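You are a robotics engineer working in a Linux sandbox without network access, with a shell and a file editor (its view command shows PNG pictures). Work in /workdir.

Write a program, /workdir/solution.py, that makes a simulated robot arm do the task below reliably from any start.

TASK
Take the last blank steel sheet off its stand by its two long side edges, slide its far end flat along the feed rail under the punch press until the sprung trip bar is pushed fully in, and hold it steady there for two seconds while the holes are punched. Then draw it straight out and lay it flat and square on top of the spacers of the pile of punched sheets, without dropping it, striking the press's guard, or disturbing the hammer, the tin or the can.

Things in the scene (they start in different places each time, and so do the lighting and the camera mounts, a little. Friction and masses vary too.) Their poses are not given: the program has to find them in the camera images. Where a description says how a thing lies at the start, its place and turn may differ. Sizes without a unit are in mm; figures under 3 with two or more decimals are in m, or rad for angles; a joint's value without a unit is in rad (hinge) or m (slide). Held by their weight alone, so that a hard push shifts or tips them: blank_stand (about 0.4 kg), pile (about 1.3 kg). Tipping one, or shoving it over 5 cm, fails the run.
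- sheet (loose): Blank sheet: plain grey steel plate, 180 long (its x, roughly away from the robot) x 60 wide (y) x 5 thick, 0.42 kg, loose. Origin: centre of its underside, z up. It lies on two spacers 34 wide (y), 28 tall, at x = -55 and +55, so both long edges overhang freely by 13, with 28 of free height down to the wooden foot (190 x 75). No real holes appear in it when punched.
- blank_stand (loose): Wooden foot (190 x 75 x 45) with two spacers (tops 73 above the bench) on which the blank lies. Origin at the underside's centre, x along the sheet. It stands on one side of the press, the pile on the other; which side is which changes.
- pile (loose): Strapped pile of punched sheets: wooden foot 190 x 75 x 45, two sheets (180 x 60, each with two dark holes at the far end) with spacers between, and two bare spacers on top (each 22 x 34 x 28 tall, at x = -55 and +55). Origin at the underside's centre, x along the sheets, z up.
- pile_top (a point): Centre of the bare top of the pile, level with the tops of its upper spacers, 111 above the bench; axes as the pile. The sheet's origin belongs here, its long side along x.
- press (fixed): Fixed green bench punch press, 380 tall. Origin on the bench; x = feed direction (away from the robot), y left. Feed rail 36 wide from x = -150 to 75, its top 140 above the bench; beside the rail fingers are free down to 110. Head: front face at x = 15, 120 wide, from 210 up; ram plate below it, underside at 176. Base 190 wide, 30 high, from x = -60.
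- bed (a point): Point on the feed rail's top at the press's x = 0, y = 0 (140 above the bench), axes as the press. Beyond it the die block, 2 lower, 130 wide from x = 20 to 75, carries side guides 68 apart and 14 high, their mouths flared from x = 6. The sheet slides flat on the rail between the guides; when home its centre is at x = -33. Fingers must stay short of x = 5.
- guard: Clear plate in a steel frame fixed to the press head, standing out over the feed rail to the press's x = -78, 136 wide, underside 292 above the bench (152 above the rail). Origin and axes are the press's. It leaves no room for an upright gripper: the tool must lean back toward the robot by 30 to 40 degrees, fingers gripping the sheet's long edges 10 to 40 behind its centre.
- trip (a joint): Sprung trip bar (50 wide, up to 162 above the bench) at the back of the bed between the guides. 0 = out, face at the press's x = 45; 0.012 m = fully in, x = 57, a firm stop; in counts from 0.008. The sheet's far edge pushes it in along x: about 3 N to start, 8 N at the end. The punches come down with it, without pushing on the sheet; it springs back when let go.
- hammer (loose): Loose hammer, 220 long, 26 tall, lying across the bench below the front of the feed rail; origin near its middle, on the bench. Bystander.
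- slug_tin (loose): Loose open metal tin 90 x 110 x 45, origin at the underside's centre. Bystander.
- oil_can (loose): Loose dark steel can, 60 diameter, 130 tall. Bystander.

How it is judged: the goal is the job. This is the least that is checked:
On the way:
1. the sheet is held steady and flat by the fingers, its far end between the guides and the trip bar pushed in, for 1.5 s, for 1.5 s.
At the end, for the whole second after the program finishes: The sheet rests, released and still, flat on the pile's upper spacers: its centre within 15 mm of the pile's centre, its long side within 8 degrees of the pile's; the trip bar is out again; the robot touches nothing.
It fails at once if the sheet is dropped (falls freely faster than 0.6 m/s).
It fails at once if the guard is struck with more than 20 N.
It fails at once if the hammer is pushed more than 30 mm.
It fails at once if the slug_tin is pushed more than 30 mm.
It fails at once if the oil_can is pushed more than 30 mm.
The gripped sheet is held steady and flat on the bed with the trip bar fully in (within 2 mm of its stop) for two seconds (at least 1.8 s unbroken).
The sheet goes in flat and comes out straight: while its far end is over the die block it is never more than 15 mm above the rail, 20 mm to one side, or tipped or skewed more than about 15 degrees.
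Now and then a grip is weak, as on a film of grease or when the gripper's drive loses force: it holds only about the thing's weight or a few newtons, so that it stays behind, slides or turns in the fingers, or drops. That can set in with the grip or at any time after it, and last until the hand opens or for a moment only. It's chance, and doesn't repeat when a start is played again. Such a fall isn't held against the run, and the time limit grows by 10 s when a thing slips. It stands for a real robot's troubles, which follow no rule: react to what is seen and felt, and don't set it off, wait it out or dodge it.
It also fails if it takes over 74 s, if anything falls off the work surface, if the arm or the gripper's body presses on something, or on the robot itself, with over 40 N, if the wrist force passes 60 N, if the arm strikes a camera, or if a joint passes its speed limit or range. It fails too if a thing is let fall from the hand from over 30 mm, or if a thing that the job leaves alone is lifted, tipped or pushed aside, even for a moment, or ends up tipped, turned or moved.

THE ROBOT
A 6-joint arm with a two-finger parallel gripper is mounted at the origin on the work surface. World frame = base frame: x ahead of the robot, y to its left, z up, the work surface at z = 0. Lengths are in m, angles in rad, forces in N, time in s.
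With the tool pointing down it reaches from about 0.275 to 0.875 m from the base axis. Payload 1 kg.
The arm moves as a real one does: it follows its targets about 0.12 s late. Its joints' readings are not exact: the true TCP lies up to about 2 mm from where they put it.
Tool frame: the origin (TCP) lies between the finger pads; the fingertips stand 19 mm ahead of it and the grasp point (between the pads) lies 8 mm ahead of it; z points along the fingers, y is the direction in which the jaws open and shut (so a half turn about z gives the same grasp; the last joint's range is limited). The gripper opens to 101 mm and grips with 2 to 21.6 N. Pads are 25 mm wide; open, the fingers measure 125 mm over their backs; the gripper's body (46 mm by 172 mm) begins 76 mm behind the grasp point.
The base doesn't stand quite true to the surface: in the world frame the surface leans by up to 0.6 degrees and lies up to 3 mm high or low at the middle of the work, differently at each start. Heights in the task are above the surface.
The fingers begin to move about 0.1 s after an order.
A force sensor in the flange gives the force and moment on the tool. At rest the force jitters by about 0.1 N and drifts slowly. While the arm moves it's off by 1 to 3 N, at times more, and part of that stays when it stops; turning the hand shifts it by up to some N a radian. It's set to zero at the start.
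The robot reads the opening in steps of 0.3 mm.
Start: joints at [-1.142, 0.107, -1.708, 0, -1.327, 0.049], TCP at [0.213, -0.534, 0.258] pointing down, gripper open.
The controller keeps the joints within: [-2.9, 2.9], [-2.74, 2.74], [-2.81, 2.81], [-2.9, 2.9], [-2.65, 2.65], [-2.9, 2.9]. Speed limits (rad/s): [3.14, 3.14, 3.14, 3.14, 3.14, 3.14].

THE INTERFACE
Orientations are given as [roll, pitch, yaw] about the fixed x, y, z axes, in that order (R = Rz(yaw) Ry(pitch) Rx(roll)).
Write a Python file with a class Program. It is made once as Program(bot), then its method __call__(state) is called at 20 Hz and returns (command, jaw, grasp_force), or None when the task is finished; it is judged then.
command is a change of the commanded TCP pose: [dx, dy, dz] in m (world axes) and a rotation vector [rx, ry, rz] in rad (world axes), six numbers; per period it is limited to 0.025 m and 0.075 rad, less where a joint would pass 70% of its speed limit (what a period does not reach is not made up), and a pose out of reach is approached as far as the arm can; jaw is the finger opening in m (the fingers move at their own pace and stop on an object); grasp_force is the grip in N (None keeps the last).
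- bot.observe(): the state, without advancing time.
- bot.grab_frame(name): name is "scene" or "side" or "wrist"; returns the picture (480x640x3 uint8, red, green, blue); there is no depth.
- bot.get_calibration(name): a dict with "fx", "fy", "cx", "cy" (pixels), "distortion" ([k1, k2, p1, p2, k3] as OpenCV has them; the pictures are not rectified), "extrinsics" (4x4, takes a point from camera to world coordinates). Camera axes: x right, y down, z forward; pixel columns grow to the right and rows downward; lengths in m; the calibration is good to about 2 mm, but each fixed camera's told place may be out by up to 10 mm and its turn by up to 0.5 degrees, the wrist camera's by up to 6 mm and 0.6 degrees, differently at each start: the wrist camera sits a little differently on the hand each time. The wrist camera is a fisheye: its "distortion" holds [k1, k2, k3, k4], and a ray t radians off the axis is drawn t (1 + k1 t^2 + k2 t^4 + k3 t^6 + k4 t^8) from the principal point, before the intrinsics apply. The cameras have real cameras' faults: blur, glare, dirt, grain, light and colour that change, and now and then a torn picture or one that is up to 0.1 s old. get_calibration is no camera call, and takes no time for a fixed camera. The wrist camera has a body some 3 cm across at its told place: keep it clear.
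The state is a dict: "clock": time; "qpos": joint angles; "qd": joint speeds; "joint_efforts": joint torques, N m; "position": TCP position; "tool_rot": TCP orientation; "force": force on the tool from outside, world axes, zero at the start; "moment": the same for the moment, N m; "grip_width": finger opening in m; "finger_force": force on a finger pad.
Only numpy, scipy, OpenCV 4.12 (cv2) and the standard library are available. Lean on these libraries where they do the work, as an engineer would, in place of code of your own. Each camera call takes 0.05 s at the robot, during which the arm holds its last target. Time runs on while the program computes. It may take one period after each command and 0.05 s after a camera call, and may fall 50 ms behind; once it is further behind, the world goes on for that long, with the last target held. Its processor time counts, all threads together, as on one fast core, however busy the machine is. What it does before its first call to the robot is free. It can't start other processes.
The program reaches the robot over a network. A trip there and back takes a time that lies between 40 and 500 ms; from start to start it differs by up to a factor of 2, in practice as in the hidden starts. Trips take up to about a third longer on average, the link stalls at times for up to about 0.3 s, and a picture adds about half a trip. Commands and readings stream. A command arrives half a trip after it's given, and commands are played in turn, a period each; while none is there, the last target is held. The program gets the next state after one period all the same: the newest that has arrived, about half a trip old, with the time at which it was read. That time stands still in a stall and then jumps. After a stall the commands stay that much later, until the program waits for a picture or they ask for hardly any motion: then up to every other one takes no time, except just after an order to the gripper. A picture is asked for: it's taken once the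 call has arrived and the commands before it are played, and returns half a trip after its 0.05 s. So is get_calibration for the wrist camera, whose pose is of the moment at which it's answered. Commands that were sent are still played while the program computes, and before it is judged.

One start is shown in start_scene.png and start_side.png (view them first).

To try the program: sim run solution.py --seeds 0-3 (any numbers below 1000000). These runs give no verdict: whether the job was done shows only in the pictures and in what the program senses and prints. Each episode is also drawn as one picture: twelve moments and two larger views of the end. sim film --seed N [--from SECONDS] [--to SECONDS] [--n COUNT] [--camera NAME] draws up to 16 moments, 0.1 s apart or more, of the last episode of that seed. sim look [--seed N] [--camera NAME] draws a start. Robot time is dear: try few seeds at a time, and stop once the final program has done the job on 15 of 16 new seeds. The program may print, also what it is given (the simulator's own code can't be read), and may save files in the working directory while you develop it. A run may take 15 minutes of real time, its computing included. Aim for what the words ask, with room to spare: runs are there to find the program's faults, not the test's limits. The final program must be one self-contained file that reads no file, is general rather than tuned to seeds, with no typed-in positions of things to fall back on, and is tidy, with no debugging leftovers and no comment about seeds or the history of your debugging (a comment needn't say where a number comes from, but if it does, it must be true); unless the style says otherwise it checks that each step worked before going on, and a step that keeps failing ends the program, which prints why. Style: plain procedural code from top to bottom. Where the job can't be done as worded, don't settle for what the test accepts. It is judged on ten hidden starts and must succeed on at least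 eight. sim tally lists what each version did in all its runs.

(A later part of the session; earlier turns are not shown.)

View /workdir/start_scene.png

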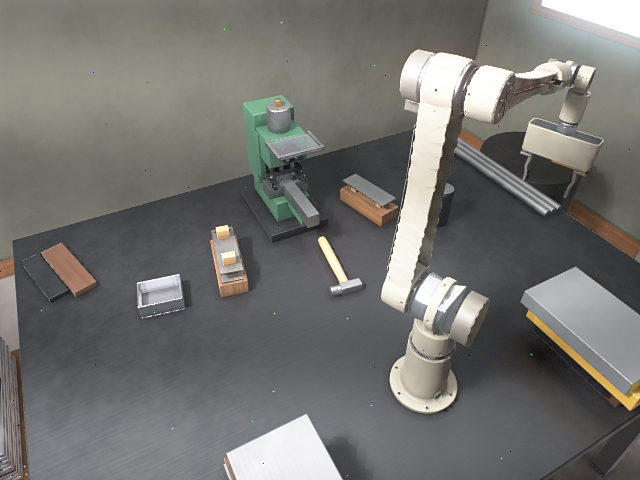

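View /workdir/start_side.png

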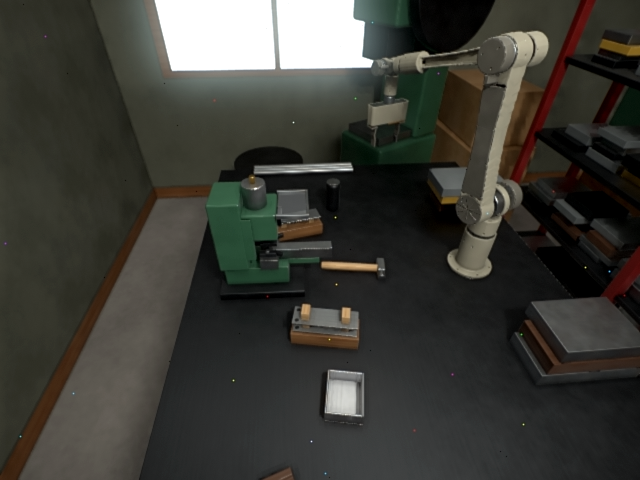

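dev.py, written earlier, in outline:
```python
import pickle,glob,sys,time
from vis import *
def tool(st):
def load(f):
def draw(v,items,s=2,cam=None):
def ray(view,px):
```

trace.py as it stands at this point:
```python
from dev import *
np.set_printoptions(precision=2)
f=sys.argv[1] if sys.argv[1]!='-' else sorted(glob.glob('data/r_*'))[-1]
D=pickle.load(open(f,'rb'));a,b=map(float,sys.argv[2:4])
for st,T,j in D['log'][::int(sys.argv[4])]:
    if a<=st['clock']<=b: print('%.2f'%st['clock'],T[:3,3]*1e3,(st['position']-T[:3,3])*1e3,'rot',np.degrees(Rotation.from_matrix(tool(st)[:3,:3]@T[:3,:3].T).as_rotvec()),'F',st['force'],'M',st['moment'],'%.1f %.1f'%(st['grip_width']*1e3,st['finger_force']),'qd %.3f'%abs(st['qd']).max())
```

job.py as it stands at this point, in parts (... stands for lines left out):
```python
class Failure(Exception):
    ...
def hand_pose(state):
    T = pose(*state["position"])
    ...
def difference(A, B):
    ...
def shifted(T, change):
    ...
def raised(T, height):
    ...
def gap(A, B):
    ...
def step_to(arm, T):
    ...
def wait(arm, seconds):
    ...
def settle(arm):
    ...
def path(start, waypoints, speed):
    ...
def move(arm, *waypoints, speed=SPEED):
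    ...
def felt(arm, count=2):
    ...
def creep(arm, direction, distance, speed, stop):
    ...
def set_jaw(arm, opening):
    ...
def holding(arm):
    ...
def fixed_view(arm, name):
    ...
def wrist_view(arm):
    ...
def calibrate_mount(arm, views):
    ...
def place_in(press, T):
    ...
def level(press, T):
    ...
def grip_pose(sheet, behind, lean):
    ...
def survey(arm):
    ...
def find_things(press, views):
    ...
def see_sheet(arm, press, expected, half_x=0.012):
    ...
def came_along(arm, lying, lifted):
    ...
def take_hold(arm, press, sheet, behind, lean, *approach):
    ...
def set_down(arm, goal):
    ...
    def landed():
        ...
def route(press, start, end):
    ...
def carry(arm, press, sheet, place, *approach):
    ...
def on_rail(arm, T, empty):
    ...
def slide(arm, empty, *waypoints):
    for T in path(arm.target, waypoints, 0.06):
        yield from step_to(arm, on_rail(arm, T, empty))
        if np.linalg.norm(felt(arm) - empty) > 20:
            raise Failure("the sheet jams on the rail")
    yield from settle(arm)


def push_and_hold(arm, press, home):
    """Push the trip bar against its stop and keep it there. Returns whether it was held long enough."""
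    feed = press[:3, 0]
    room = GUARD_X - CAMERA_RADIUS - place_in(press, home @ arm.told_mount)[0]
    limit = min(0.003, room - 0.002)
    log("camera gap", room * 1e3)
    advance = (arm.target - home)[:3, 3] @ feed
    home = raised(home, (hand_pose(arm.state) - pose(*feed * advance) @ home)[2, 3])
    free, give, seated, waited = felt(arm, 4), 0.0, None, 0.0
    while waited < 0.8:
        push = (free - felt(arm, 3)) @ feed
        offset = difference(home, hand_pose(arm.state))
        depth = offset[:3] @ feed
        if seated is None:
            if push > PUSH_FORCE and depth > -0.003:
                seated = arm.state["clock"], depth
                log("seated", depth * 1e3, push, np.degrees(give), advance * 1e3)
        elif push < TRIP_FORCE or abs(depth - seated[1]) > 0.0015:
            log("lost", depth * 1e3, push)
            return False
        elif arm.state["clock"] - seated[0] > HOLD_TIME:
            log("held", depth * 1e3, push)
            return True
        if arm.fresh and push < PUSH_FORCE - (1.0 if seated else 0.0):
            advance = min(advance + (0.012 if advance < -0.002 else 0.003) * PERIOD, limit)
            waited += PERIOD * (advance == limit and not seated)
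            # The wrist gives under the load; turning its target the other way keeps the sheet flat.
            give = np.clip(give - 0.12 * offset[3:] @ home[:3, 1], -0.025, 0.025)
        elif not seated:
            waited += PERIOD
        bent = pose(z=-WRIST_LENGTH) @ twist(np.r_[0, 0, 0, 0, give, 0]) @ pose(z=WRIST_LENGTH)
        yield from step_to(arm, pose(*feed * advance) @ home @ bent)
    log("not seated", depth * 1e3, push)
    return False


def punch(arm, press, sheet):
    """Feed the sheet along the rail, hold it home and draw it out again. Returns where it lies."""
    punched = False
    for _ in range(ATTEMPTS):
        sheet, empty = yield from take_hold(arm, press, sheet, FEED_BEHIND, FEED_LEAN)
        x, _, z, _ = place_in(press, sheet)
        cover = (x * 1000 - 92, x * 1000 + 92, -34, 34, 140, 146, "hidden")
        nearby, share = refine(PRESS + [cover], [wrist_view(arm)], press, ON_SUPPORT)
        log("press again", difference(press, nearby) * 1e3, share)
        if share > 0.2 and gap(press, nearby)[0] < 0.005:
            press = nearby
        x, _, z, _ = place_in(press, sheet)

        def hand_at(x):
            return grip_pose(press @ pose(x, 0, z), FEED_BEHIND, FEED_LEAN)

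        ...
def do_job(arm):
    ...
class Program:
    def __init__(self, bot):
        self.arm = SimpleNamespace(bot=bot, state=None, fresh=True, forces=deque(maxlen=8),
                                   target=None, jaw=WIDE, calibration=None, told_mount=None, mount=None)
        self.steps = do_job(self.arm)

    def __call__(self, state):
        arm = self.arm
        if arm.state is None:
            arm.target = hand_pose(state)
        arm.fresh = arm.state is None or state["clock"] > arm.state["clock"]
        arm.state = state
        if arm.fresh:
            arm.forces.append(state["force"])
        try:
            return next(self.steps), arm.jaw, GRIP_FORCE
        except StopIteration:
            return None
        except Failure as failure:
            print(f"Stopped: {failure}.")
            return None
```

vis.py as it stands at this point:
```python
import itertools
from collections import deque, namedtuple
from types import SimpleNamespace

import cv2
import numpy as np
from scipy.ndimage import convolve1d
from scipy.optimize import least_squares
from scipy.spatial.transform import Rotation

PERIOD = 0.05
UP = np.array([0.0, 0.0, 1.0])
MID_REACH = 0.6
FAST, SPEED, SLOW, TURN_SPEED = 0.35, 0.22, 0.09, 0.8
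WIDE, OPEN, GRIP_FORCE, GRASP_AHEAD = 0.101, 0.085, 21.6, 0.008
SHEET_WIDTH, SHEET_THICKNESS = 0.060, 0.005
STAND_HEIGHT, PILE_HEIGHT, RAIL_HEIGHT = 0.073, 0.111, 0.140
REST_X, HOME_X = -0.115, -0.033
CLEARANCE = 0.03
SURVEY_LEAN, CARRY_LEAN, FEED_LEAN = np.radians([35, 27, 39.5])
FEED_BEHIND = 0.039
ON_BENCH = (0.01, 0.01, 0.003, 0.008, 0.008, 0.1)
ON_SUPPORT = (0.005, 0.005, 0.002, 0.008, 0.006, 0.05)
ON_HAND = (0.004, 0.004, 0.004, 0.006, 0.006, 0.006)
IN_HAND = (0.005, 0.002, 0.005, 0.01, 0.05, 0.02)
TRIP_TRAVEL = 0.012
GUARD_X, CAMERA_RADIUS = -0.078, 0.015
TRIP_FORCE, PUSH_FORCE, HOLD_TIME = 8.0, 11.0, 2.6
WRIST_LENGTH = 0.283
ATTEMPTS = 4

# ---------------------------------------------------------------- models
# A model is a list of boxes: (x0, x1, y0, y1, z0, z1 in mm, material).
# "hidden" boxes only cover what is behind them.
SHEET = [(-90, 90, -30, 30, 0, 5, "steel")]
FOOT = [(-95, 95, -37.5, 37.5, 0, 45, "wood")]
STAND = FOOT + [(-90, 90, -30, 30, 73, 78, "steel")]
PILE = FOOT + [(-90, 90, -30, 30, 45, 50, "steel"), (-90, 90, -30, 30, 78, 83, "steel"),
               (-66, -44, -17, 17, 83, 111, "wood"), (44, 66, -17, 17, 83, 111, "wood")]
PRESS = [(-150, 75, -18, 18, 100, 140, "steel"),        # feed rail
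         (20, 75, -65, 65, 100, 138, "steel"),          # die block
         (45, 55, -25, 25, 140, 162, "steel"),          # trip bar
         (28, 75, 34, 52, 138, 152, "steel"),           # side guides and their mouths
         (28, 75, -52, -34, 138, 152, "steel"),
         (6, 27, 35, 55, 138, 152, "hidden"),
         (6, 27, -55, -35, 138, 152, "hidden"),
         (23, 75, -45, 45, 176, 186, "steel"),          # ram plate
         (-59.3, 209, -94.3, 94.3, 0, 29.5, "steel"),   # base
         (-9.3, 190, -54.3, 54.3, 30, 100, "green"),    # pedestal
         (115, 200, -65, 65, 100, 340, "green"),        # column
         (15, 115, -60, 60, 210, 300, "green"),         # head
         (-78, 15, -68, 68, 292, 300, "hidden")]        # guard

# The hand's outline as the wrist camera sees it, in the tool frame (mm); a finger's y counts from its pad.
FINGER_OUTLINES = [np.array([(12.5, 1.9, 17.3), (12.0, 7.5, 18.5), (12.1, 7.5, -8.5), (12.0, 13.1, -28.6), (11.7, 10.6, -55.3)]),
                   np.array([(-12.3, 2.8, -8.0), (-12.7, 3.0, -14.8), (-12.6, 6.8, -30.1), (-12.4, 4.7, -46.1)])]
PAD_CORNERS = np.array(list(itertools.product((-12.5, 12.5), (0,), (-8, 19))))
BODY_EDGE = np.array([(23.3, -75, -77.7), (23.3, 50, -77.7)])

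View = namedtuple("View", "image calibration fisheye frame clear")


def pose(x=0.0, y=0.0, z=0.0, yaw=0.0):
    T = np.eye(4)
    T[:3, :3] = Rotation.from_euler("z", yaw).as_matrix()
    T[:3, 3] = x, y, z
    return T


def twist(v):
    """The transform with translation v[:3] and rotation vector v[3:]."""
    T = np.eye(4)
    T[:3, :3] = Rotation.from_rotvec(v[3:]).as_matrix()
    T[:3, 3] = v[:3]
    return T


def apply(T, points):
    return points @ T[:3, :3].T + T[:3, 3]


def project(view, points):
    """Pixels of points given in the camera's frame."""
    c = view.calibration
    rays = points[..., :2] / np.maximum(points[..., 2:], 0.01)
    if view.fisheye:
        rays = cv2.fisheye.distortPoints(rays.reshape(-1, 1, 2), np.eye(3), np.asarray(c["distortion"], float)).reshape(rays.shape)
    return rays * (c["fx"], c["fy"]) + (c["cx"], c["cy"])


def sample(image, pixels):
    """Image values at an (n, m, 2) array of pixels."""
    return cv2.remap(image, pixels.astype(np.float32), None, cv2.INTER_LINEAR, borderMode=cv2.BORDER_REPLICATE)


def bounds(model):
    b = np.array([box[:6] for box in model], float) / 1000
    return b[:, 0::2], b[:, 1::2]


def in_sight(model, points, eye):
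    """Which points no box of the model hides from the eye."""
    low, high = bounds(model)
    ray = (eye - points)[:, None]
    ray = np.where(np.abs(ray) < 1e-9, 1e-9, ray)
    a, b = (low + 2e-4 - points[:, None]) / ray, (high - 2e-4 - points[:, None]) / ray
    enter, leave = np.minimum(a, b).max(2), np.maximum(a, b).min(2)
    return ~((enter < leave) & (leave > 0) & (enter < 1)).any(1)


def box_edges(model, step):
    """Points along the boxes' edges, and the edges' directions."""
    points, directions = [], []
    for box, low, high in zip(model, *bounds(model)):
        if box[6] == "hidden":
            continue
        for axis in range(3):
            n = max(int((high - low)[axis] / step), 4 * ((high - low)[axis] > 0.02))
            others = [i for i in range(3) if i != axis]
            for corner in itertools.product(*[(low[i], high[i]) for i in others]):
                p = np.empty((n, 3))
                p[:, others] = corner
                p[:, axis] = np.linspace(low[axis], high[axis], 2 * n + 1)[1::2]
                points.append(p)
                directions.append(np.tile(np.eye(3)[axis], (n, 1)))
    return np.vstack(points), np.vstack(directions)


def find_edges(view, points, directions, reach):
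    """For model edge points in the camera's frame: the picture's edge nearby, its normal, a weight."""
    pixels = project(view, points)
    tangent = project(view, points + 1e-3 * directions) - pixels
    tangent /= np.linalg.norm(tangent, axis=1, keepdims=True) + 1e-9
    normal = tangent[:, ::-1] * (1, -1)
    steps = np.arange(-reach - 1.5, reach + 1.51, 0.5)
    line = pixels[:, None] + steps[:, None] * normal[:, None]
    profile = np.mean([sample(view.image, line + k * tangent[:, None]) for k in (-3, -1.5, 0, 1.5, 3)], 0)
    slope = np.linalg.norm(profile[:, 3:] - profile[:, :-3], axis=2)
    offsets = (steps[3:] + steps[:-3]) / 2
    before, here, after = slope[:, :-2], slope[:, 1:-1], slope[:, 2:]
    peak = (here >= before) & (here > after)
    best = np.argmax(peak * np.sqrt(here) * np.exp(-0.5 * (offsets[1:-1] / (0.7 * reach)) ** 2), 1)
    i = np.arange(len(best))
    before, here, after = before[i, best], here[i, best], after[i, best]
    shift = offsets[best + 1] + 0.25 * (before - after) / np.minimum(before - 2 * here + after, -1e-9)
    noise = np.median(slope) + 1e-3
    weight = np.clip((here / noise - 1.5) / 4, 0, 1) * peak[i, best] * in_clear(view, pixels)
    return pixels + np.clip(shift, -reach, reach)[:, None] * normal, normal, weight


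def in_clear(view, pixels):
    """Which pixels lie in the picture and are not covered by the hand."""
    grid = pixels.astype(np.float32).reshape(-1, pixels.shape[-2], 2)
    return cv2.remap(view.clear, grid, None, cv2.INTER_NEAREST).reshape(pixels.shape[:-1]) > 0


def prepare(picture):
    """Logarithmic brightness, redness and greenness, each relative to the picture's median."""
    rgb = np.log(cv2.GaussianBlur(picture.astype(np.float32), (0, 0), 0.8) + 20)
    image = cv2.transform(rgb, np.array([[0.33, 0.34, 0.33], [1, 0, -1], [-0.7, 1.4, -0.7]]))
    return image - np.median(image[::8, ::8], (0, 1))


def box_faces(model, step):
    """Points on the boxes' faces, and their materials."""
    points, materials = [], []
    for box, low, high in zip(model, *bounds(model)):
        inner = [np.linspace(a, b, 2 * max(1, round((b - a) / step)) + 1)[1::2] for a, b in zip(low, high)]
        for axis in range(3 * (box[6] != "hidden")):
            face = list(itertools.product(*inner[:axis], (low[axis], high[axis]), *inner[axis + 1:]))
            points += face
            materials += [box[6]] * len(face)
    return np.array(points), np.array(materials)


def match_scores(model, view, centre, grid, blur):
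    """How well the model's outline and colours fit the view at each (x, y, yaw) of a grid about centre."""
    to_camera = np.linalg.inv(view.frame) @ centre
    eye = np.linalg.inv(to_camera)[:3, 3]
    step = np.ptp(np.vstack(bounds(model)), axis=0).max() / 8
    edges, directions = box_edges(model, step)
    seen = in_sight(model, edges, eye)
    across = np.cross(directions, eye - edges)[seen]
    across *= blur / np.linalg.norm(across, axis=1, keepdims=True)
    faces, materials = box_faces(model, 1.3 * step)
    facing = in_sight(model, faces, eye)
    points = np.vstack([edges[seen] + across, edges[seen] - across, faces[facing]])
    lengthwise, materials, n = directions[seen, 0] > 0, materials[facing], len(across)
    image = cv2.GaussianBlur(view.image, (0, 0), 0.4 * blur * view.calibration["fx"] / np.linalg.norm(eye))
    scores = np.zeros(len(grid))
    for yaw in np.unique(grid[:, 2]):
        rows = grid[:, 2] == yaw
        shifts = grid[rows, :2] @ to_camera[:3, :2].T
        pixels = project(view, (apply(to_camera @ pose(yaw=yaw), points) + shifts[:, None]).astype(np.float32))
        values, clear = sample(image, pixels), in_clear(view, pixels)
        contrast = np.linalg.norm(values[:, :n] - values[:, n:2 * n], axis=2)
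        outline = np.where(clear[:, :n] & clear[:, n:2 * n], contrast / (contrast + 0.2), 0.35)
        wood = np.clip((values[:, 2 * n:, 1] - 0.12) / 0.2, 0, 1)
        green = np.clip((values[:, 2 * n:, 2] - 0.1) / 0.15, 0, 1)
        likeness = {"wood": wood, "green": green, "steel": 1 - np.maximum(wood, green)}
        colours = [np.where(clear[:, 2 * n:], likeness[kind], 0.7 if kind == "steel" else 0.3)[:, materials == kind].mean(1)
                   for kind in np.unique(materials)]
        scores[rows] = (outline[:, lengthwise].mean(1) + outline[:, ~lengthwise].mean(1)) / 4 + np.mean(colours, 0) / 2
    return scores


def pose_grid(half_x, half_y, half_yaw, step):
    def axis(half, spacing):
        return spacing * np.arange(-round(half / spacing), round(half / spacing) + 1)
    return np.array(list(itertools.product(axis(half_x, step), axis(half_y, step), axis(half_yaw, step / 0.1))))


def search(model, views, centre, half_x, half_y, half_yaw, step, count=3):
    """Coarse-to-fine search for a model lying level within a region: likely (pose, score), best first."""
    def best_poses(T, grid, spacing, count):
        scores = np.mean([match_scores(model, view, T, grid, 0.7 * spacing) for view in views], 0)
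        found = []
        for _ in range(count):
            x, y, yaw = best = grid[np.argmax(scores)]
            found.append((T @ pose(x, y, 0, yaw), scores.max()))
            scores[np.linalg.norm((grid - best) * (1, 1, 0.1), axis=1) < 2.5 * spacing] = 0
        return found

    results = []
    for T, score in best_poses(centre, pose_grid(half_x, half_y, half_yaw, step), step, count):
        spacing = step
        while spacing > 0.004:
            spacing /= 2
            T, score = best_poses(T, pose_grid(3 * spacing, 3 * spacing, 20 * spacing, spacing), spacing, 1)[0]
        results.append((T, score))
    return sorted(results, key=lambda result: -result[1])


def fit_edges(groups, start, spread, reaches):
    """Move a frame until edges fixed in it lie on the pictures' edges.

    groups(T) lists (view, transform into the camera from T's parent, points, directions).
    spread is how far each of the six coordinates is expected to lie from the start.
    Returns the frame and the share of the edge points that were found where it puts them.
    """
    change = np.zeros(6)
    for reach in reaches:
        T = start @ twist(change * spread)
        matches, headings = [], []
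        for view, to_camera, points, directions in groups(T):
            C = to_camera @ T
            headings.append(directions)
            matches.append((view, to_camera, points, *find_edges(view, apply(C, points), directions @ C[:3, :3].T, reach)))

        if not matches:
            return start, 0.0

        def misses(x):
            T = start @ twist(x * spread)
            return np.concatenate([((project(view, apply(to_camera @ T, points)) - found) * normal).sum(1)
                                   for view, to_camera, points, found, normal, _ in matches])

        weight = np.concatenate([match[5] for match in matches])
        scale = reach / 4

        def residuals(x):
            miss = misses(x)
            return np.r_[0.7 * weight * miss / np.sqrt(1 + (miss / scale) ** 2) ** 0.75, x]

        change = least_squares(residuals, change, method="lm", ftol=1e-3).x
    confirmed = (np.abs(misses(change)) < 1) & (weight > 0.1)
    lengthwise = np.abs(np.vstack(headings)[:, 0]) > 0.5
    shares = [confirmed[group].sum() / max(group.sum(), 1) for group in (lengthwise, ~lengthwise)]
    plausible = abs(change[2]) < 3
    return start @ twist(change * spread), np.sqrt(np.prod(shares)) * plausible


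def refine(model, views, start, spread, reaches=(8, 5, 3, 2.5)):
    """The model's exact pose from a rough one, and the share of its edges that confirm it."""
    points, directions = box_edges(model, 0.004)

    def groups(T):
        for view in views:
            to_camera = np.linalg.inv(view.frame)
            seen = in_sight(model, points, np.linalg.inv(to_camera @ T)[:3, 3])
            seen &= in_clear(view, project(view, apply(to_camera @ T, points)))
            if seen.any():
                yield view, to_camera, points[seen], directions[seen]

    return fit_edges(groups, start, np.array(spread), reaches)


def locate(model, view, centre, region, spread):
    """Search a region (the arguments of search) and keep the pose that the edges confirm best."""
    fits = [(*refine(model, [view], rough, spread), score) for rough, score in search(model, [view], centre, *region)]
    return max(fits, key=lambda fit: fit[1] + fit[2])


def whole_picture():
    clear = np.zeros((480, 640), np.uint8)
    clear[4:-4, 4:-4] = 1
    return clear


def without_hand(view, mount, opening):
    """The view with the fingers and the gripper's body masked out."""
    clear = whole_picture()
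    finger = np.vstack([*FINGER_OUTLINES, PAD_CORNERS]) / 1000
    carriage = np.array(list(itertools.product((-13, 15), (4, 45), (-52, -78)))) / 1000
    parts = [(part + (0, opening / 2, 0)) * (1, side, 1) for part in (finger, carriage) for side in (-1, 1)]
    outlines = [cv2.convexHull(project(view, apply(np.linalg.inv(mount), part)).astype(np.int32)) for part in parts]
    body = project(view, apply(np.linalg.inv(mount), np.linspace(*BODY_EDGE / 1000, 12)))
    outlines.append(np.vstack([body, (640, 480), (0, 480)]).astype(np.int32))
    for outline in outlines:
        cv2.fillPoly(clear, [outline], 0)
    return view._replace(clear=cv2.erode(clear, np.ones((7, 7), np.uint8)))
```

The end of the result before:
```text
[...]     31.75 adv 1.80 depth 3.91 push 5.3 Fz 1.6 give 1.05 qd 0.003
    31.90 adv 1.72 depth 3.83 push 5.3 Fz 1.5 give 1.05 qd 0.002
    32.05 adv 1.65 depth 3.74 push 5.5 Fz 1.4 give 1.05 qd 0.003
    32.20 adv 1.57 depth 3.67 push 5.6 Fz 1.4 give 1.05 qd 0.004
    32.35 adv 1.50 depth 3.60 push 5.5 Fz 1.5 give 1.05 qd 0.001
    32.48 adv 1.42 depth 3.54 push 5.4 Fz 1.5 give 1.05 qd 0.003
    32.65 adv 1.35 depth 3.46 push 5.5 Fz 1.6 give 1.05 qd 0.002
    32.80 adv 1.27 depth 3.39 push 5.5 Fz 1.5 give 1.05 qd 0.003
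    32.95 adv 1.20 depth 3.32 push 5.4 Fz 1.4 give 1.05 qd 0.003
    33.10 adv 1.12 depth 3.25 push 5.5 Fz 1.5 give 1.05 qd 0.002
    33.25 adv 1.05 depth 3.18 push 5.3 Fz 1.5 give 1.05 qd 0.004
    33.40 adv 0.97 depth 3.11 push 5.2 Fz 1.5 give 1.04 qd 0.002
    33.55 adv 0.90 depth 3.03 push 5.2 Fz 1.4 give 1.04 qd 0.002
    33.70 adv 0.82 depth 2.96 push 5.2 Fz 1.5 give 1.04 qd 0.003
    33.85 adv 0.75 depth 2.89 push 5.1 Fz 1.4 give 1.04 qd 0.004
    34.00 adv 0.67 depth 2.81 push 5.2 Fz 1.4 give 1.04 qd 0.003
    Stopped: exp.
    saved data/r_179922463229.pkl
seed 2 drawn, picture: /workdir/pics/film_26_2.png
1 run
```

```bash
cd /workdir; python3 - <<'E'
from dev import *
np.set_printoptions(precision=2)
D=pickle.load(open('data/r_179922463229.pkl','rb'))
L=[l for l in D['log'] if l[0]['clock']>19.0]
T0=tool(L[0][0]);
for st,T,j in L[::8]:
    H=tool(st);print('%.2f'%st['clock'],'tgt',(T[:3,3]-T0[:3,3])*1e3,'%.2f'%np.degrees(Rotation.from_matrix(T[:3,:3]@T0[:3,:3].T).as_rotvec())[1],'meas',(H[:3,3]-T0[:3,3])*1e3,'%.2f'%np.degrees(Rotation.from_matrix(H[:3,:3]@T0[:3,:3].T).as_rotvec())[1],'F',st['force']-L[0][0]['force'],'M',st['moment']-L[0][0]['moment'],st['joint_efforts'][[1,2,4]])
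E
sim film --seed 2 --from 21 --to 34 --n 4 --camera wrist;sim film --seed 2 --from 28 --to 29 --n 1 --camera side
```

```text
19.18 tgt [-0.14  0.01 -0.  ] 0.01 meas [0. 0. 0.] 0.00 F [0. 0. 0.] M [0. 0. 0.] [-5.09 12.61  1.26]
19.58 tgt [-0.14  0.01 -0.  ] 0.01 meas [-0.02 -0.01  0.16] -0.02 F [-0.11  0.08 -0.  ] M [ 0.    0.02 -0.  ] [-5.15 12.78  1.23]
20.20 tgt [8.84 1.12 0.55] -0.07 meas [0.1  0.   0.18] 0.03 F [-1.28  0.15  0.72] M [0.05 0.05 0.03] [-1.58 14.53  1.36]
20.60 tgt [32.72  2.62  0.57] -0.09 meas [19.29  2.16  0.31] -0.04 F [-0.68  0.1   0.11] M [0.08 0.1  0.01] [-4.52 14.33  1.37]
21.00 tgt [56.56  3.89  0.7 ] -0.09 meas [43.32  3.25  0.39] -0.05 F [-0.66 -0.14  0.26] M [0.06 0.12 0.01] [-6.15 14.29  1.43]
21.40 tgt [64.9   4.33  0.57] -0.09 meas [63.45  4.13  0.45] -0.07 F [-0.43 -0.45 -0.71] M [0.06 0.14 0.  ] [-8.49 13.99  1.42]
21.80 tgt [67.91  4.49  0.5 ] -0.10 meas [65.15  4.29  0.45] -0.08 F [-0.81 -0.61 -0.68] M [ 0.05  0.17 -0.  ] [-7.41 14.61  1.55]
22.20 tgt [72.88  4.75  0.7 ] -0.14 meas [69.76  4.48  0.5 ] -0.05 F [-3.4  -0.29  1.19] M [0.   0.32 0.01] [-7.5  14.71  1.72]
22.60 tgt [78.09  5.03  1.11] -0.25 meas [75.02  4.71  0.89] -0.16 F [-4.53 -1.28  1.48] M [-0.02  0.39  0.01] [-7.46 14.83  1.86]
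23.00 tgt [79.73  5.11  1.71] -0.44 meas [78.53  4.88  0.89] -0.22 F [-6.12 -0.9   2.89] M [-0.03  0.54  0.02] [-7.51 15.12  2.04]
23.40 tgt [80.73  5.17  2.23] -0.60 meas [79.11  4.91  0.88] -0.31 F [-6.08 -0.36  2.61] M [-0.02  0.61  0.04] [-7.61 15.37  2.15]
23.80 tgt [81.7   5.22  2.73] -0.75 meas [79.67  4.93  0.88] -0.39 F [-6.25 -0.67  2.88] M [0.01 0.69 0.06] [-7.71 15.52  2.26]
24.20 tgt [82.65  5.27  3.21] -0.90 meas [80.23  4.96  0.87] -0.46 F [-6.8  -0.77  3.02] M [0.02 0.75 0.09] [-7.82 15.69  2.32]
24.60 tgt [83.58  5.32  3.67] -1.04 meas [80.75  4.98  0.87] -0.53 F [-6.85 -0.72  2.79] M [0.04 0.82 0.11] [-7.92 15.89  2.39]
25.00 tgt [84.43  5.37  4.08] -1.16 meas [81.29  5.01  0.87] -0.60 F [-7.04 -0.26  2.69] M [0.05 0.88 0.12] [-8.01 16.03  2.45]
25.40 tgt [84.87  5.39  4.11] -1.17 meas [81.75  5.03  0.87] -0.64 F [-7.15 -0.47  2.61] M [0.06 0.92 0.14] [-8.05 16.11  2.52]
25.80 tgt [85.31  5.41  4.16] -1.18 meas [82.14  5.04  0.87] -0.64 F [-7.33 -0.67  2.8 ] M [0.07 0.92 0.13] [-8.   16.14  2.54]
26.20 tgt [85.69  5.44  4.15] -1.18 meas [82.52  5.06  0.87] -0.64 F [-7.44 -0.86  2.77] M [0.06 0.94 0.13] [-7.99 16.16  2.55]
26.60 tgt [86.13  5.46  4.18] -1.19 meas [82.89  5.08  0.87] -0.63 F [-7.7  -0.87  2.67] M [0.07 0.94 0.14] [-7.98 16.19  2.52]
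27.00 tgt [86.56  5.48  4.21] -1.20 meas [83.27  5.09  0.87] -0.63 F [-8.12 -1.01  2.6 ] M [0.07 0.95 0.14] [-7.95 16.16  2.58]
27.40 tgt [86.99  5.5   4.24] -1.20 meas [83.65  5.11  0.87] -0.63 F [-8.36 -0.99  3.22] M [0.08 0.97 0.15] [-7.93 16.19  2.57]
27.80 tgt [87.42  5.53  4.27] -1.21 meas [84.03  5.13  0.87] -0.63 F [-8.25 -0.97  3.07] M [0.08 0.98 0.15] [-7.89 16.21  2.58]
28.20 tgt [87.83  5.55  4.3 ] -1.22 meas [84.41  5.14  0.87] -0.63 F [-8.49 -0.88  3.33] M [0.08 0.98 0.15] [-7.88 16.23  2.58]
28.60 tgt [88.15  5.57  4.31] -1.22 meas [84.78  5.16  0.87] -0.63 F [-8.67 -0.79  3.52] M [0.09 0.99 0.16] [-7.85 16.25  2.61]
29.00 tgt [88.15  5.57  4.31] -1.22 meas [84.92  5.17  0.87] -0.63 F [-8.65 -1.09  3.31] M [0.08 1.01 0.16] [-7.85 16.28  2.62]
29.40 tgt [88.07  5.56  4.31] -1.22 meas [84.92  5.17  0.87] -0.63 F [-8.56 -0.6   3.52] M [0.08 1.   0.15] [-7.84 16.26  2.62]
29.80 tgt [87.86  5.55  4.3 ] -1.22 meas [84.92  5.17  0.87] -0.63 F [-8.59 -0.75  3.37] M [0.09 1.   0.15] [-8.65 15.9   2.6 ]
30.20 tgt [87.67  5.54  4.3 ] -1.22 meas [84.92  5.17  0.87] -0.63 F [-8.44 -0.92  3.48] M [0.08 1.   0.17] [-9.43 15.56  2.59]
30.60 tgt [87.46  5.53  4.29] -1.22 meas [84.92  5.17  0.87] -0.63 F [-8.24 -0.66  3.15] M [0.08 1.   0.16] [-10.01  15.25   2.57]
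31.00 tgt [87.19  5.51  4.23] -1.20 meas [84.91  5.17  0.88] -0.64 F [-7.28 -0.69  2.42] M [0.06 0.97 0.14] [-10.39  14.89   2.5 ]
31.40 tgt [86.88  5.5   4.13] -1.17 meas [84.91  5.17  0.88] -0.65 F [-6.42 -0.62  1.04] M [0.06 0.95 0.13] [-10.81  14.58   2.33]
31.80 tgt [86.58  5.48  4.03] -1.14 meas [84.77  5.16  0.88] -0.64 F [-6.   -0.78  1.26] M [0.08 0.93 0.14] [-10.87  14.57   2.27]
32.20 tgt [86.37  5.47  4.03] -1.14 meas [84.55  5.14  0.88] -0.63 F [-6.29 -0.56  1.19] M [0.07 0.91 0.15] [-10.86  14.55   2.24]
32.60 tgt [86.16  5.46  4.01] -1.14 meas [84.36  5.13  0.88] -0.64 F [-6.09 -0.47  1.31] M [0.08 0.92 0.15] [-10.86  14.57   2.21]
33.00 tgt [85.96  5.45  4.01] -1.14 meas [84.18  5.11  0.88] -0.64 F [-5.78 -0.51  1.23] M [0.07 0.91 0.15] [-10.83  14.58   2.24]
33.40 tgt [85.75  5.44  4.  ] -1.13 meas [83.99  5.1   0.88] -0.64 F [-6.16 -0.6   1.22] M [0.08 0.91 0.16] [-10.91  14.57   2.22]
33.80 tgt [85.53  5.43  3.98] -1.13 meas [83.79  5.09  0.88] -0.64 F [-5.74 -0.48  1.34] M [0.09 0.91 0.18] [-10.88  14.55   2.25]
picture: /workdir/pics/part_0_2.png
picture: /workdir/pics/part_1_2.png
```

```bash
cd /workdir; python3 - <<'E'
s=open('job.py').read()
a=s.index("def push_and_hold");b=s.index("def punch")
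s=s[:a]+'''def push_and_hold(arm, press, home):
    """Push the trip bar against its stop and keep it there. Returns whether it was held long enough."""
    feed, free = press[:3, 0], felt(arm, 4)
    beyond_spring = deque(maxlen=8)

    def depth(T):
        return (T - home)[:3, 3] @ feed

    def push():
        return (free - felt(arm, 3)) @ feed

    def at_stop():
        """The force has begun to rise faster than the spring accounts for."""
        reached = depth(hand_pose(arm.state))
        if arm.fresh:
            beyond_spring.append(push() - TRIP_RATE * reached)
        return reached > -0.003 and push() > TRIP_FORCE and beyond_spring[-1] > np.median(beyond_spring) + 1.2

    def quiet():
        return max(arm.speeds) < 0.05

    # The arm is soft, so its target must go a little past home, but never so far that the camera meets the guard.
    room = GUARD_X - CAMERA_RADIUS - place_in(press, home @ arm.told_mount)[0]
    stopped = yield from creep(arm, feed, -depth(arm.target) - 0.001, 0.012, at_stop)
    if not stopped:
        stopped = yield from creep(arm, feed, room - 0.001 - depth(arm.target), 0.003, at_stop)
    stop = depth(hand_pose(arm.state))
    log("stop", stopped, "room", room * 1e3, "depth", stop * 1e3, "target", depth(arm.target) * 1e3, "push", push(), np.array(beyond_spring))
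    if not stopped:
        return False

    # Leaning hard on the stop makes the arm chatter: ease off until it stands quietly.
    yield from creep(arm, -feed, 0.001, 0.005, lambda: False)
    yield from wait(arm, 0.2)
    yield from creep(arm, -feed, 0.002, 0.002, quiet)
    log("eased", "depth", depth(hand_pose(arm.state)) * 1e3, "target", depth(arm.target) * 1e3, "push", push(), max(arm.speeds))
    since = arm.state["clock"]
    while arm.state["clock"] - since < HOLD_TIME:
        yield np.zeros(6)
        if not quiet() or push() < TRIP_FORCE - 3 or abs(depth(hand_pose(arm.state)) - stop) > 0.001:
            log("lost", depth(hand_pose(arm.state)) * 1e3, push(), max(arm.speeds))
            return False
    log("held", depth(hand_pose(arm.state)) * 1e3, push(), felt(arm, 4) - free)
    return True


'''+s[b:]
s=s.replace('''            arm.forces.append(state["force"])''','''            arm.forces.append(state["force"])
            arm.speeds.append(np.abs(state["qd"]).max())''').replace("forces=deque(maxlen=8),","forces=deque(maxlen=8), speeds=deque(maxlen=3),")
s=s.replace('''    free''','''    free''')
s=s.replace("> 20:\n            raise Failure(\"the sheet jams","> 30:\n            raise Failure(\"the sheet jams")
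open('job.py','w').write(s)
s=open('vis.py').read()
s=s.replace("TRIP_FORCE, PUSH_FORCE, HOLD_TIME = 8.0, 11.0, 2.6\nWRIST_LENGTH = 0.283","TRIP_FORCE, TRIP_RATE, HOLD_TIME = 8.0, 450.0, 2.5")
open('vis.py','w').write(s)
E
cat vis.py job.py rec.py > try.py; sim run try.py --seeds 2-5 > o; grep -vE "^ +[0-9.]+ (side|\[|coarse|mount|resync 9)" o
```

```text
seed 2: ran (39.23 s, 2.87 s of it while the program computed)
  peaks (forces smoothed over 0.04 s; joint_speed as a share of its limit): {'wrist_N': 19.21, 'joint_speed': 0.52}
  printed:
    6.81 press [ 0.654  0.029 -0.001] [ 0.163 -0.76   3.103] 0.494 0.536
    6.81 margin 0.734
    6.81 sheet [0.605 0.233 0.074] [ 0.127 -0.807  4.062] 0.755
    11.29 see [-2.945  0.132 -0.227 -0.092 -0.548  1.934] 0.767 0.993
    12.28 grip 0.06 21.6 [-0.077  1.705  0.444]
    13.08 in hand [-0.37  -0.344 -0.269 -0.071 -1.203 -1.057] 0.939
    16.57 touch True 2.016 2.935
    17.23 see [ 1.186 -0.177  2.033 -0.753 -1.881  0.929] 0.693 0.781
    18.71 see [-0.652  0.773 -0.107 -0.327  0.146 -2.449] 0.772 0.679
    19.90 grip 0.06 21.6 [-0.982  2.091  0.173]
    19.90 press again [-0.006  0.681 -0.112 -4.612 -1.924 -1.121] 0.566
    23.80 stop True room 5.748 depth -0.855 target 1.25 push 10.981 [ 8.811  8.959  9.04   9.152  8.949  9.213  9.629 11.366]
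    24.65 eased depth -0.864 target -0.65 push 9.163 0.047
    27.15 held -0.896 6.027 [-6.089 -0.575  3.067]
    29.60 see [-29.707  -1.765  -0.087  -0.48    1.002   0.503] 0.778 0.671
    30.87 see [ 0.049 -0.922 -0.527 -0.004 -0.338  2.5  ] 0.731 0.768
    31.91 grip 0.06 21.6 [-0.941  2.336  0.167]
    32.41 in hand [-1.083 -0.255 -1.316 -0.047 -1.124 -1.154] 0.723
    36.09 touch True -0.57 3.122
    36.74 see [ 1.195 -0.775 -0.777 -0.395  1.846 -2.798] 0.756 0.993
    37.68 see [ 1.241 -1.415 -0.191  0.086 -0.214 -2.39 ] 0.788 0.994
    Done: the sheet is punched and lies on the pile.
    saved data/r_179922476699.pkl
seed 3: ran (44.7 s, 3.23 s of it while the program computed)
  peaks (forces smoothed over 0.04 s; joint_speed as a share of its limit): {'wrist_N': 21.17, 'joint_speed': 0.66}
  printed:
    7.10 press [ 0.621  0.067 -0.001] [-1.063 -0.962 -4.022] 0.556 0.588
    7.10 margin 0.445
    7.10 sheet [ 0.601 -0.295  0.07 ] [-1.202 -0.749 10.956] 0.653
    14.06 see [-0.054 -1.317 -0.605  0.631 -0.325  0.522] 0.778 0.986
    15.27 grip 0.06 21.6 [-1.933  0.053 -0.454]
    16.07 in hand [-0.827  0.14  -1.33   1.848 -4.715  2.383] 0.98
    20.52 touch True 0.617 3.079
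    21.23 see [ 1.062 -0.115  0.246 -0.067 -1.778  1.86 ] 0.759 0.605
    22.74 see [ 0.217  0.821  0.172 -0.073 -1.223 -1.126] 0.803 0.607
    24.16 grip 0.06 21.6 [-1.007  0.431 -1.027]
    24.16 press again [ 0.377  0.845 -0.168 -1.61   0.333 -0.289] 0.436
    28.38 stop True room 5.743 depth -1.605 target 0.8 push 11.369 [ 9.071  9.162  9.255  9.165  9.196  9.604 10.149 12.091]
    29.38 eased depth -1.668 target -1.4 push 7.464 0.045
    31.88 held -1.863 5.854 [-5.761  0.85   2.35 ]
    34.27 see [-30.863   1.364  -1.032   0.292  -1.04    2.772] 0.802 0.533
    35.89 see [ 0.877 -0.526  0.27  -0.094 -1.563  1.657] 0.758 0.424
    36.96 grip 0.06 21.6 [-1.359  0.283 -0.095]
    37.91 in hand [  0.329  -0.229   0.244  -0.461 -12.346   1.875] 0.501
    41.32 touch True 1.053 2.659
    42.02 see [ 1.124  0.341  0.258  0.342 -0.215 -1.336] 0.774 0.971
    43.14 see [ 1.133  0.019  0.196  0.225 -0.197 -0.893] 0.783 0.888
    Done: the sheet is punched and lies on the pile.
    saved data/r_179922476859.pkl
seed 4: ran (43.73 s, 2.58 s of it while the program computed)
  peaks (forces smoothed over 0.04 s; joint_speed as a share of its limit): {'wrist_N': 22.07, 'joint_speed': 0.67}
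  printed:
    3.32 resync 14.215 1.353
    7.22 press [ 0.654 -0.034  0.001] [-0.88  -0.172 -5.868] 0.563 0.58
    7.22 margin 0.756
    7.22 sheet [ 0.654 -0.275  0.072] [-0.884 -0.074 -2.584] 0.573
    13.54 see [ 1.826 -2.081  1.274 -0.032 -0.46  14.126] 0.753 1.0
    14.66 grip 0.06 21.598 [ 2.746 -0.778  0.22 ]
    15.51 in hand [-0.795  0.149 -0.366  1.032 -5.346  0.329] 1.0
    19.52 touch True 0.752 2.85
    20.23 see [ 0.83  -0.135  0.864  0.153 -0.299  1.451] 0.716 0.985
    21.74 see [-0.358  1.046  0.544 -0.118  0.346 -4.963] 0.784 0.658
    22.87 grip 0.06 21.6 [ 2.096 -0.48   0.1  ]
    22.87 press again [ 0.836  1.018 -0.49   1.728 -0.336  1.588] 0.543
    27.13 stop True room 5.747 depth -0.085 target 2.15 push 13.151 [ 8.735  8.841  8.886  9.185  9.684  9.343 10.2   13.189]
    28.33 eased depth -0.097 target -0.45 push 6.923 0.018
    30.83 held -0.396 6.105 [-6.056  0.813  3.405]
    33.28 see [-30.793   2.673  -1.049   0.129   0.829  -1.28 ] 0.779 0.613
    34.61 see [ 1.59  -0.818  0.42   0.259 -0.117  5.733] 0.718 0.977
    35.73 grip 0.06 21.597 [ 2.282 -0.89  -0.282]
    36.52 in hand [-0.599 -0.039  0.133  0.607  0.372 -2.209] 0.863
    40.33 touch True -1.254 2.837
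    41.03 see [ 0.841  0.615 -0.635  0.713  0.242 -1.962] 0.739 1.0
    42.16 see [ 0.383 -0.059 -0.353  0.185  0.03  -0.405] 0.779 0.931
    Done: the sheet is punched and lies on the pile.
    saved data/r_179922477008.pkl
seed 5: ran (39.94 s, 2.65 s of it while the program computed)
  peaks (forces smoothed over 0.04 s; joint_speed as a share of its limit): {'wrist_N': 21.02, 'joint_speed': 0.63}
  printed:
    3.36 resync 5.579 0.577
    7.15 press [ 0.627 -0.02  -0.004] [-0.222 -0.066 -2.767] 0.542 0.522
    7.15 margin 0.207
    7.15 sheet [0.506 0.251 0.073] [-0.219 -0.107 -7.867] 0.913
    11.10 see [-1.066  1.476  0.29   0.158  0.423  1.18 ] 0.74 0.888
    12.20 grip 0.06 21.598 [-2.855 -1.911 -2.566]
    13.00 in hand [-0.178 -0.494 -0.237  1.033  6.799 -1.422] 0.921
    16.59 touch True 1.558 2.852
    17.29 see [ 1.403 -0.213  1.503 -0.489  0.231  1.551] 0.717 0.645
    18.64 see [ 0.723  0.747 -0.336  0.028  1.187 -1.41 ] 0.794 0.625
    19.79 grip 0.06 21.599 [-4.157 -2.202 -2.848]
    19.79 press again [-0.023  1.601  0.366 -0.674 -0.848 -1.729] 0.543
    23.98 stop True room 5.744 depth 0.036 target 2.0 push 11.272 [ 9.074  9.15   9.22   9.323  9.282  9.522  9.835 11.256]
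    24.98 eased depth -0.049 target -0.2 push 7.677 0.021
    27.48 held -0.197 5.392 [-5.456 -0.141  2.598]
    29.93 see [-30.324   1.067  -1.026   0.252   1.062   0.819] 0.754 0.632
    31.43 see [ 0.192 -0.455  1.375 -0.467  0.534  0.028] 0.693 0.685
    32.58 grip 0.06 21.598 [-3.944 -2.191 -1.944]
    33.38 in hand [-0.32  -0.113  0.048  0.446 14.301 -1.371] 0.676
    36.48 touch True 1.41 2.798
    37.17 see [ 1.337 -1.01   0.69  -0.107 -0.348  1.031] 0.73 0.87
    38.33 see [ 1.252 -1.635  0.384 -0.059 -0.082 -0.53 ] 0.781 0.937
    Done: the sheet is punched and lies on the pile.
    saved data/r_179922476731.pkl
seed 2 drawn, picture: /workdir/pics/film_30_2.png
seed 3 drawn, picture: /workdir/pics/film_30_3.png
seed 4 drawn, picture: /workdir/pics/film_30_4.png
seed 5 drawn, picture: /workdir/pics/film_30_5.png
4 run
```

```bash
cd /workdir; python3 trace.py data/r_179922476859.pkl 27.9 32.2 2 | cut -c1-170
```

View /workdir/pics/film_30_3.png

```text
27.98 [541.41  76.43 146.09] [-2.22 -0.45 -0.29] rot [-0.2   0.09 -0.09] F [-9.83  0.2   2.26] M [0.2  1.24 0.07] 59.7 21.6 qd 0.010
28.07 [541.71  76.41 146.1 ] [-2.22 -0.46 -0.29] rot [-0.2   0.09 -0.1 ] F [-9.91  0.4   2.66] M [0.21 1.24 0.06] 59.7 21.6 qd 0.007
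28.18 [542.    76.39 146.1 ] [-2.24 -0.46 -0.3 ] rot [-0.2   0.09 -0.1 ] F [-10.17   0.7    2.71] M [0.2  1.26 0.07] 59.7 21.6 qd 0.009
28.27 [542.3   76.37 146.11] [-2.3  -0.46 -0.3 ] rot [-0.2  0.1 -0.1] F [-11.67   0.54   3.57] M [0.23 1.32 0.09] 59.7 21.6 qd 0.011
28.38 [542.2   76.38 146.1 ] [-2.19 -0.45 -0.31] rot [-0.22  0.12 -0.11] F [-15.99   1.79   7.51] M [0.34 1.73 0.15] 59.7 21.6 qd 0.064
28.48 [541.71  76.41 146.1 ] [-1.69 -0.49 -0.27] rot [-0.21  0.13 -0.14] F [-11.     0.6    2.35] M [ 0.16  1.41 -0.01] 59.7 21.6 qd 0.058
28.57 [541.46  76.43 146.09] [-1.52 -0.56 -0.32] rot [-0.22  0.15 -0.14] F [-20.34   1.55   9.93] M [0.4  1.7  0.19] 59.7 21.6 qd 0.109
28.68 [541.46  76.43 146.09] [-1.36 -0.6  -0.28] rot [-0.19  0.12 -0.15] F [-12.12   1.49   4.3 ] M [0.28 1.7  0.07] 59.7 21.6 qd 0.218
28.77 [541.36  76.44 146.09] [-1.37 -0.63 -0.28] rot [-0.24  0.16 -0.16] F [-16.48   0.5    5.02] M [0.26 1.41 0.11] 59.7 21.6 qd 0.235
28.88 [541.16  76.45 146.09] [-1.17 -0.62 -0.26] rot [-0.21  0.13 -0.17] F [-12.74   2.56   5.44] M [0.28 2.01 0.04] 59.7 21.6 qd 0.333
28.98 [540.96  76.46 146.08] [-1.06 -0.64 -0.28] rot [-0.2   0.13 -0.16] F [-14.17  -0.26   2.51] M [0.22 1.01 0.09] 59.7 21.6 qd 0.209
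29.07 [540.76  76.48 146.08] [-0.83 -0.67 -0.27] rot [-0.18  0.11 -0.15] F [-10.61   1.98   3.45] M [0.26 1.7  0.05] 59.7 21.6 qd 0.250
29.18 [540.56  76.49 146.08] [-0.61 -0.71 -0.26] rot [-0.19  0.1  -0.13] F [-9.37 -0.11  0.32] M [0.18 0.98 0.07] 59.7 21.6 qd 0.112
29.27 [540.36  76.51 146.07] [-0.39 -0.73 -0.25] rot [-0.19  0.1  -0.12] F [-9.7   1.05  2.33] M [0.24 1.39 0.1 ] 59.7 21.6 qd 0.045
29.38 [540.26  76.51 146.07] [-0.32 -0.74 -0.25] rot [-0.19  0.09 -0.11] F [-8.35  0.68  0.82] M [0.19 1.2  0.07] 59.7 21.6 qd 0.010
29.48 [540.26  76.51 146.07] [-0.38 -0.75 -0.25] rot [-0.19  0.08 -0.11] F [-7.86  0.93  0.46] M [0.19 1.19 0.07] 59.7 21.6 qd 0.005
29.57 [540.26  76.51 146.07] [-0.5  -0.75 -0.25] rot [-0.18  0.08 -0.1 ] F [-8.    1.03  0.75] M [0.21 1.18 0.09] 59.7 21.6 qd 0.003
29.68 [540.26  76.51 146.07] [-0.51 -0.76 -0.25] rot [-0.19  0.08 -0.1 ] F [-7.38  1.12  0.45] M [0.2  1.19 0.08] 59.7 21.6 qd 0.001
29.77 [540.26  76.51 146.07] [-0.51 -0.75 -0.25] rot [-0.19  0.08 -0.1 ] F [-7.48  1.09  0.64] M [0.2  1.18 0.08] 59.7 21.6 qd 0.004
29.88 [540.26  76.51 146.07] [-0.51 -0.76 -0.25] rot [-0.19  0.08 -0.1 ] F [-7.54  1.05  0.59] M [0.19 1.19 0.09] 59.7 21.6 qd 0.003
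29.98 [540.26  76.51 146.07] [-0.51 -0.75 -0.25] rot [-0.19  0.08 -0.1 ] F [-7.82  1.11  0.64] M [0.2  1.18 0.09] 59.7 21.6 qd 0.003
30.07 [540.26  76.51 146.07] [-0.51 -0.75 -0.25] rot [-0.19  0.08 -0.1 ] F [-7.48  0.91  0.58] M [0.2  1.19 0.09] 59.7 21.6 qd 0.004
30.18 [540.26  76.51 146.07] [-0.51 -0.75 -0.25] rot [-0.19  0.08 -0.1 ] F [-7.48  1.14  0.6 ] M [0.21 1.19 0.09] 59.7 21.6 qd 0.001
30.27 [540.26  76.51 146.07] [-0.51 -0.76 -0.25] rot [-0.19  0.08 -0.1 ] F [-7.5   0.75  0.48] M [0.2  1.18 0.09] 59.7 21.6 qd 0.003
30.38 [540.26  76.51 146.07] [-0.51 -0.76 -0.25] rot [-0.19  0.08 -0.1 ] F [-7.57  1.07  0.26] M [0.2  1.18 0.09] 59.7 21.6 qd 0.003
30.48 [540.26  76.51 146.07] [-0.51 -0.76 -0.25] rot [-0.19  0.08 -0.1 ] F [-7.6   0.82  0.46] M [0.2  1.18 0.08] 59.7 21.6 qd 0.002
30.57 [540.26  76.51 146.07] [-0.51 -0.76 -0.25] rot [-0.19  0.08 -0.1 ] F [-7.89  0.97  0.69] M [0.2  1.18 0.07] 59.7 21.6 qd 0.002
30.68 [540.26  76.51 146.07] [-0.51 -0.75 -0.25] rot [-0.19  0.08 -0.1 ] F [-7.68  1.13  0.67] M [0.2  1.2  0.08] 59.7 21.6 qd 0.002
30.77 [540.26  76.51 146.07] [-0.51 -0.76 -0.25] rot [-0.19  0.08 -0.1 ] F [-7.46  1.    0.65] M [0.2  1.19 0.08] 59.7 21.6 qd 0.004
30.88 [540.26  76.51 146.07] [-0.51 -0.76 -0.25] rot [-0.19  0.08 -0.1 ] F [-7.58  1.08  0.49] M [0.21 1.19 0.08] 59.7 21.6 qd 0.006
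30.98 [540.26  76.51 146.07] [-0.51 -0.75 -0.25] rot [-0.19  0.08 -0.1 ] F [-7.59  1.05  0.77] M [0.21 1.19 0.09] 59.7 21.6 qd 0.003
31.07 [540.26  76.51 146.07] [-0.51 -0.76 -0.25] rot [-0.19  0.08 -0.1 ] F [-7.49  0.91  0.48] M [0.2  1.18 0.09] 59.7 21.6 qd 0.004
31.18 [540.26  76.51 146.07] [-0.51 -0.76 -0.25] rot [-0.19  0.08 -0.1 ] F [-7.76  1.13  0.49] M [0.2  1.19 0.08] 59.7 21.6 qd 0.003
31.27 [540.26  76.51 146.07] [-0.51 -0.76 -0.25] rot [-0.19  0.08 -0.1 ] F [-7.54  0.95  0.69] M [0.2  1.18 0.09] 59.7 21.6 qd 0.003
31.38 [540.26  76.51 146.07] [-0.51 -0.76 -0.25] rot [-0.19  0.08 -0.1 ] F [-7.72  1.13  0.74] M [0.21 1.18 0.1 ] 59.7 21.6 qd 0.002
31.48 [540.26  76.51 146.07] [-0.51 -0.76 -0.25] rot [-0.19  0.08 -0.1 ] F [-7.78  1.09  0.59] M [0.21 1.17 0.08] 59.7 21.6 qd 0.005
31.57 [540.26  76.51 146.07] [-0.51 -0.76 -0.25] rot [-0.19  0.08 -0.1 ] F [-7.47  1.09  0.59] M [0.2  1.18 0.08] 59.7 21.6 qd 0.004
31.68 [540.26  76.51 146.07] [-0.51 -0.75 -0.25] rot [-0.19  0.08 -0.1 ] F [-7.55  1.28  0.43] M [0.21 1.18 0.09] 59.7 21.6 qd 0.003
31.77 [540.26  76.51 146.07] [-0.51 -0.76 -0.25] rot [-0.19  0.08 -0.1 ] F [-7.67  1.06  0.67] M [0.21 1.18 0.08] 59.7 21.6 qd 0.001
31.88 [540.2   76.52 146.47] [-0.46 -0.76 -0.65] rot [-0.19  0.08 -0.1 ] F [-7.43  1.16  0.61] M [0.2  1.19 0.09] 59.7 21.6 qd 0.002
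31.98 [539.28  76.58 146.45] [ 0.47 -0.82 -0.62] rot [-0.19  0.08 -0.1 ] F [-7.41  1.41  0.49] M [0.2  1.19 0.09] 59.7 21.6 qd 0.004
32.08 [536.29  76.79 146.45] [ 3.35 -1.05 -0.62] rot [-0.2   0.09 -0.09] F [-7.48  1.44  0.2 ] M [0.23 1.22 0.12] 59.7 21.6 qd 0.017
32.17 [531.23  77.15 146.34] [ 7.79 -1.38 -0.51] rot [-0.2   0.1  -0.08] F [-7.29  0.97 -0.04] M [0.23 1.19 0.12] 59.7 21.6 qd 0.030
```

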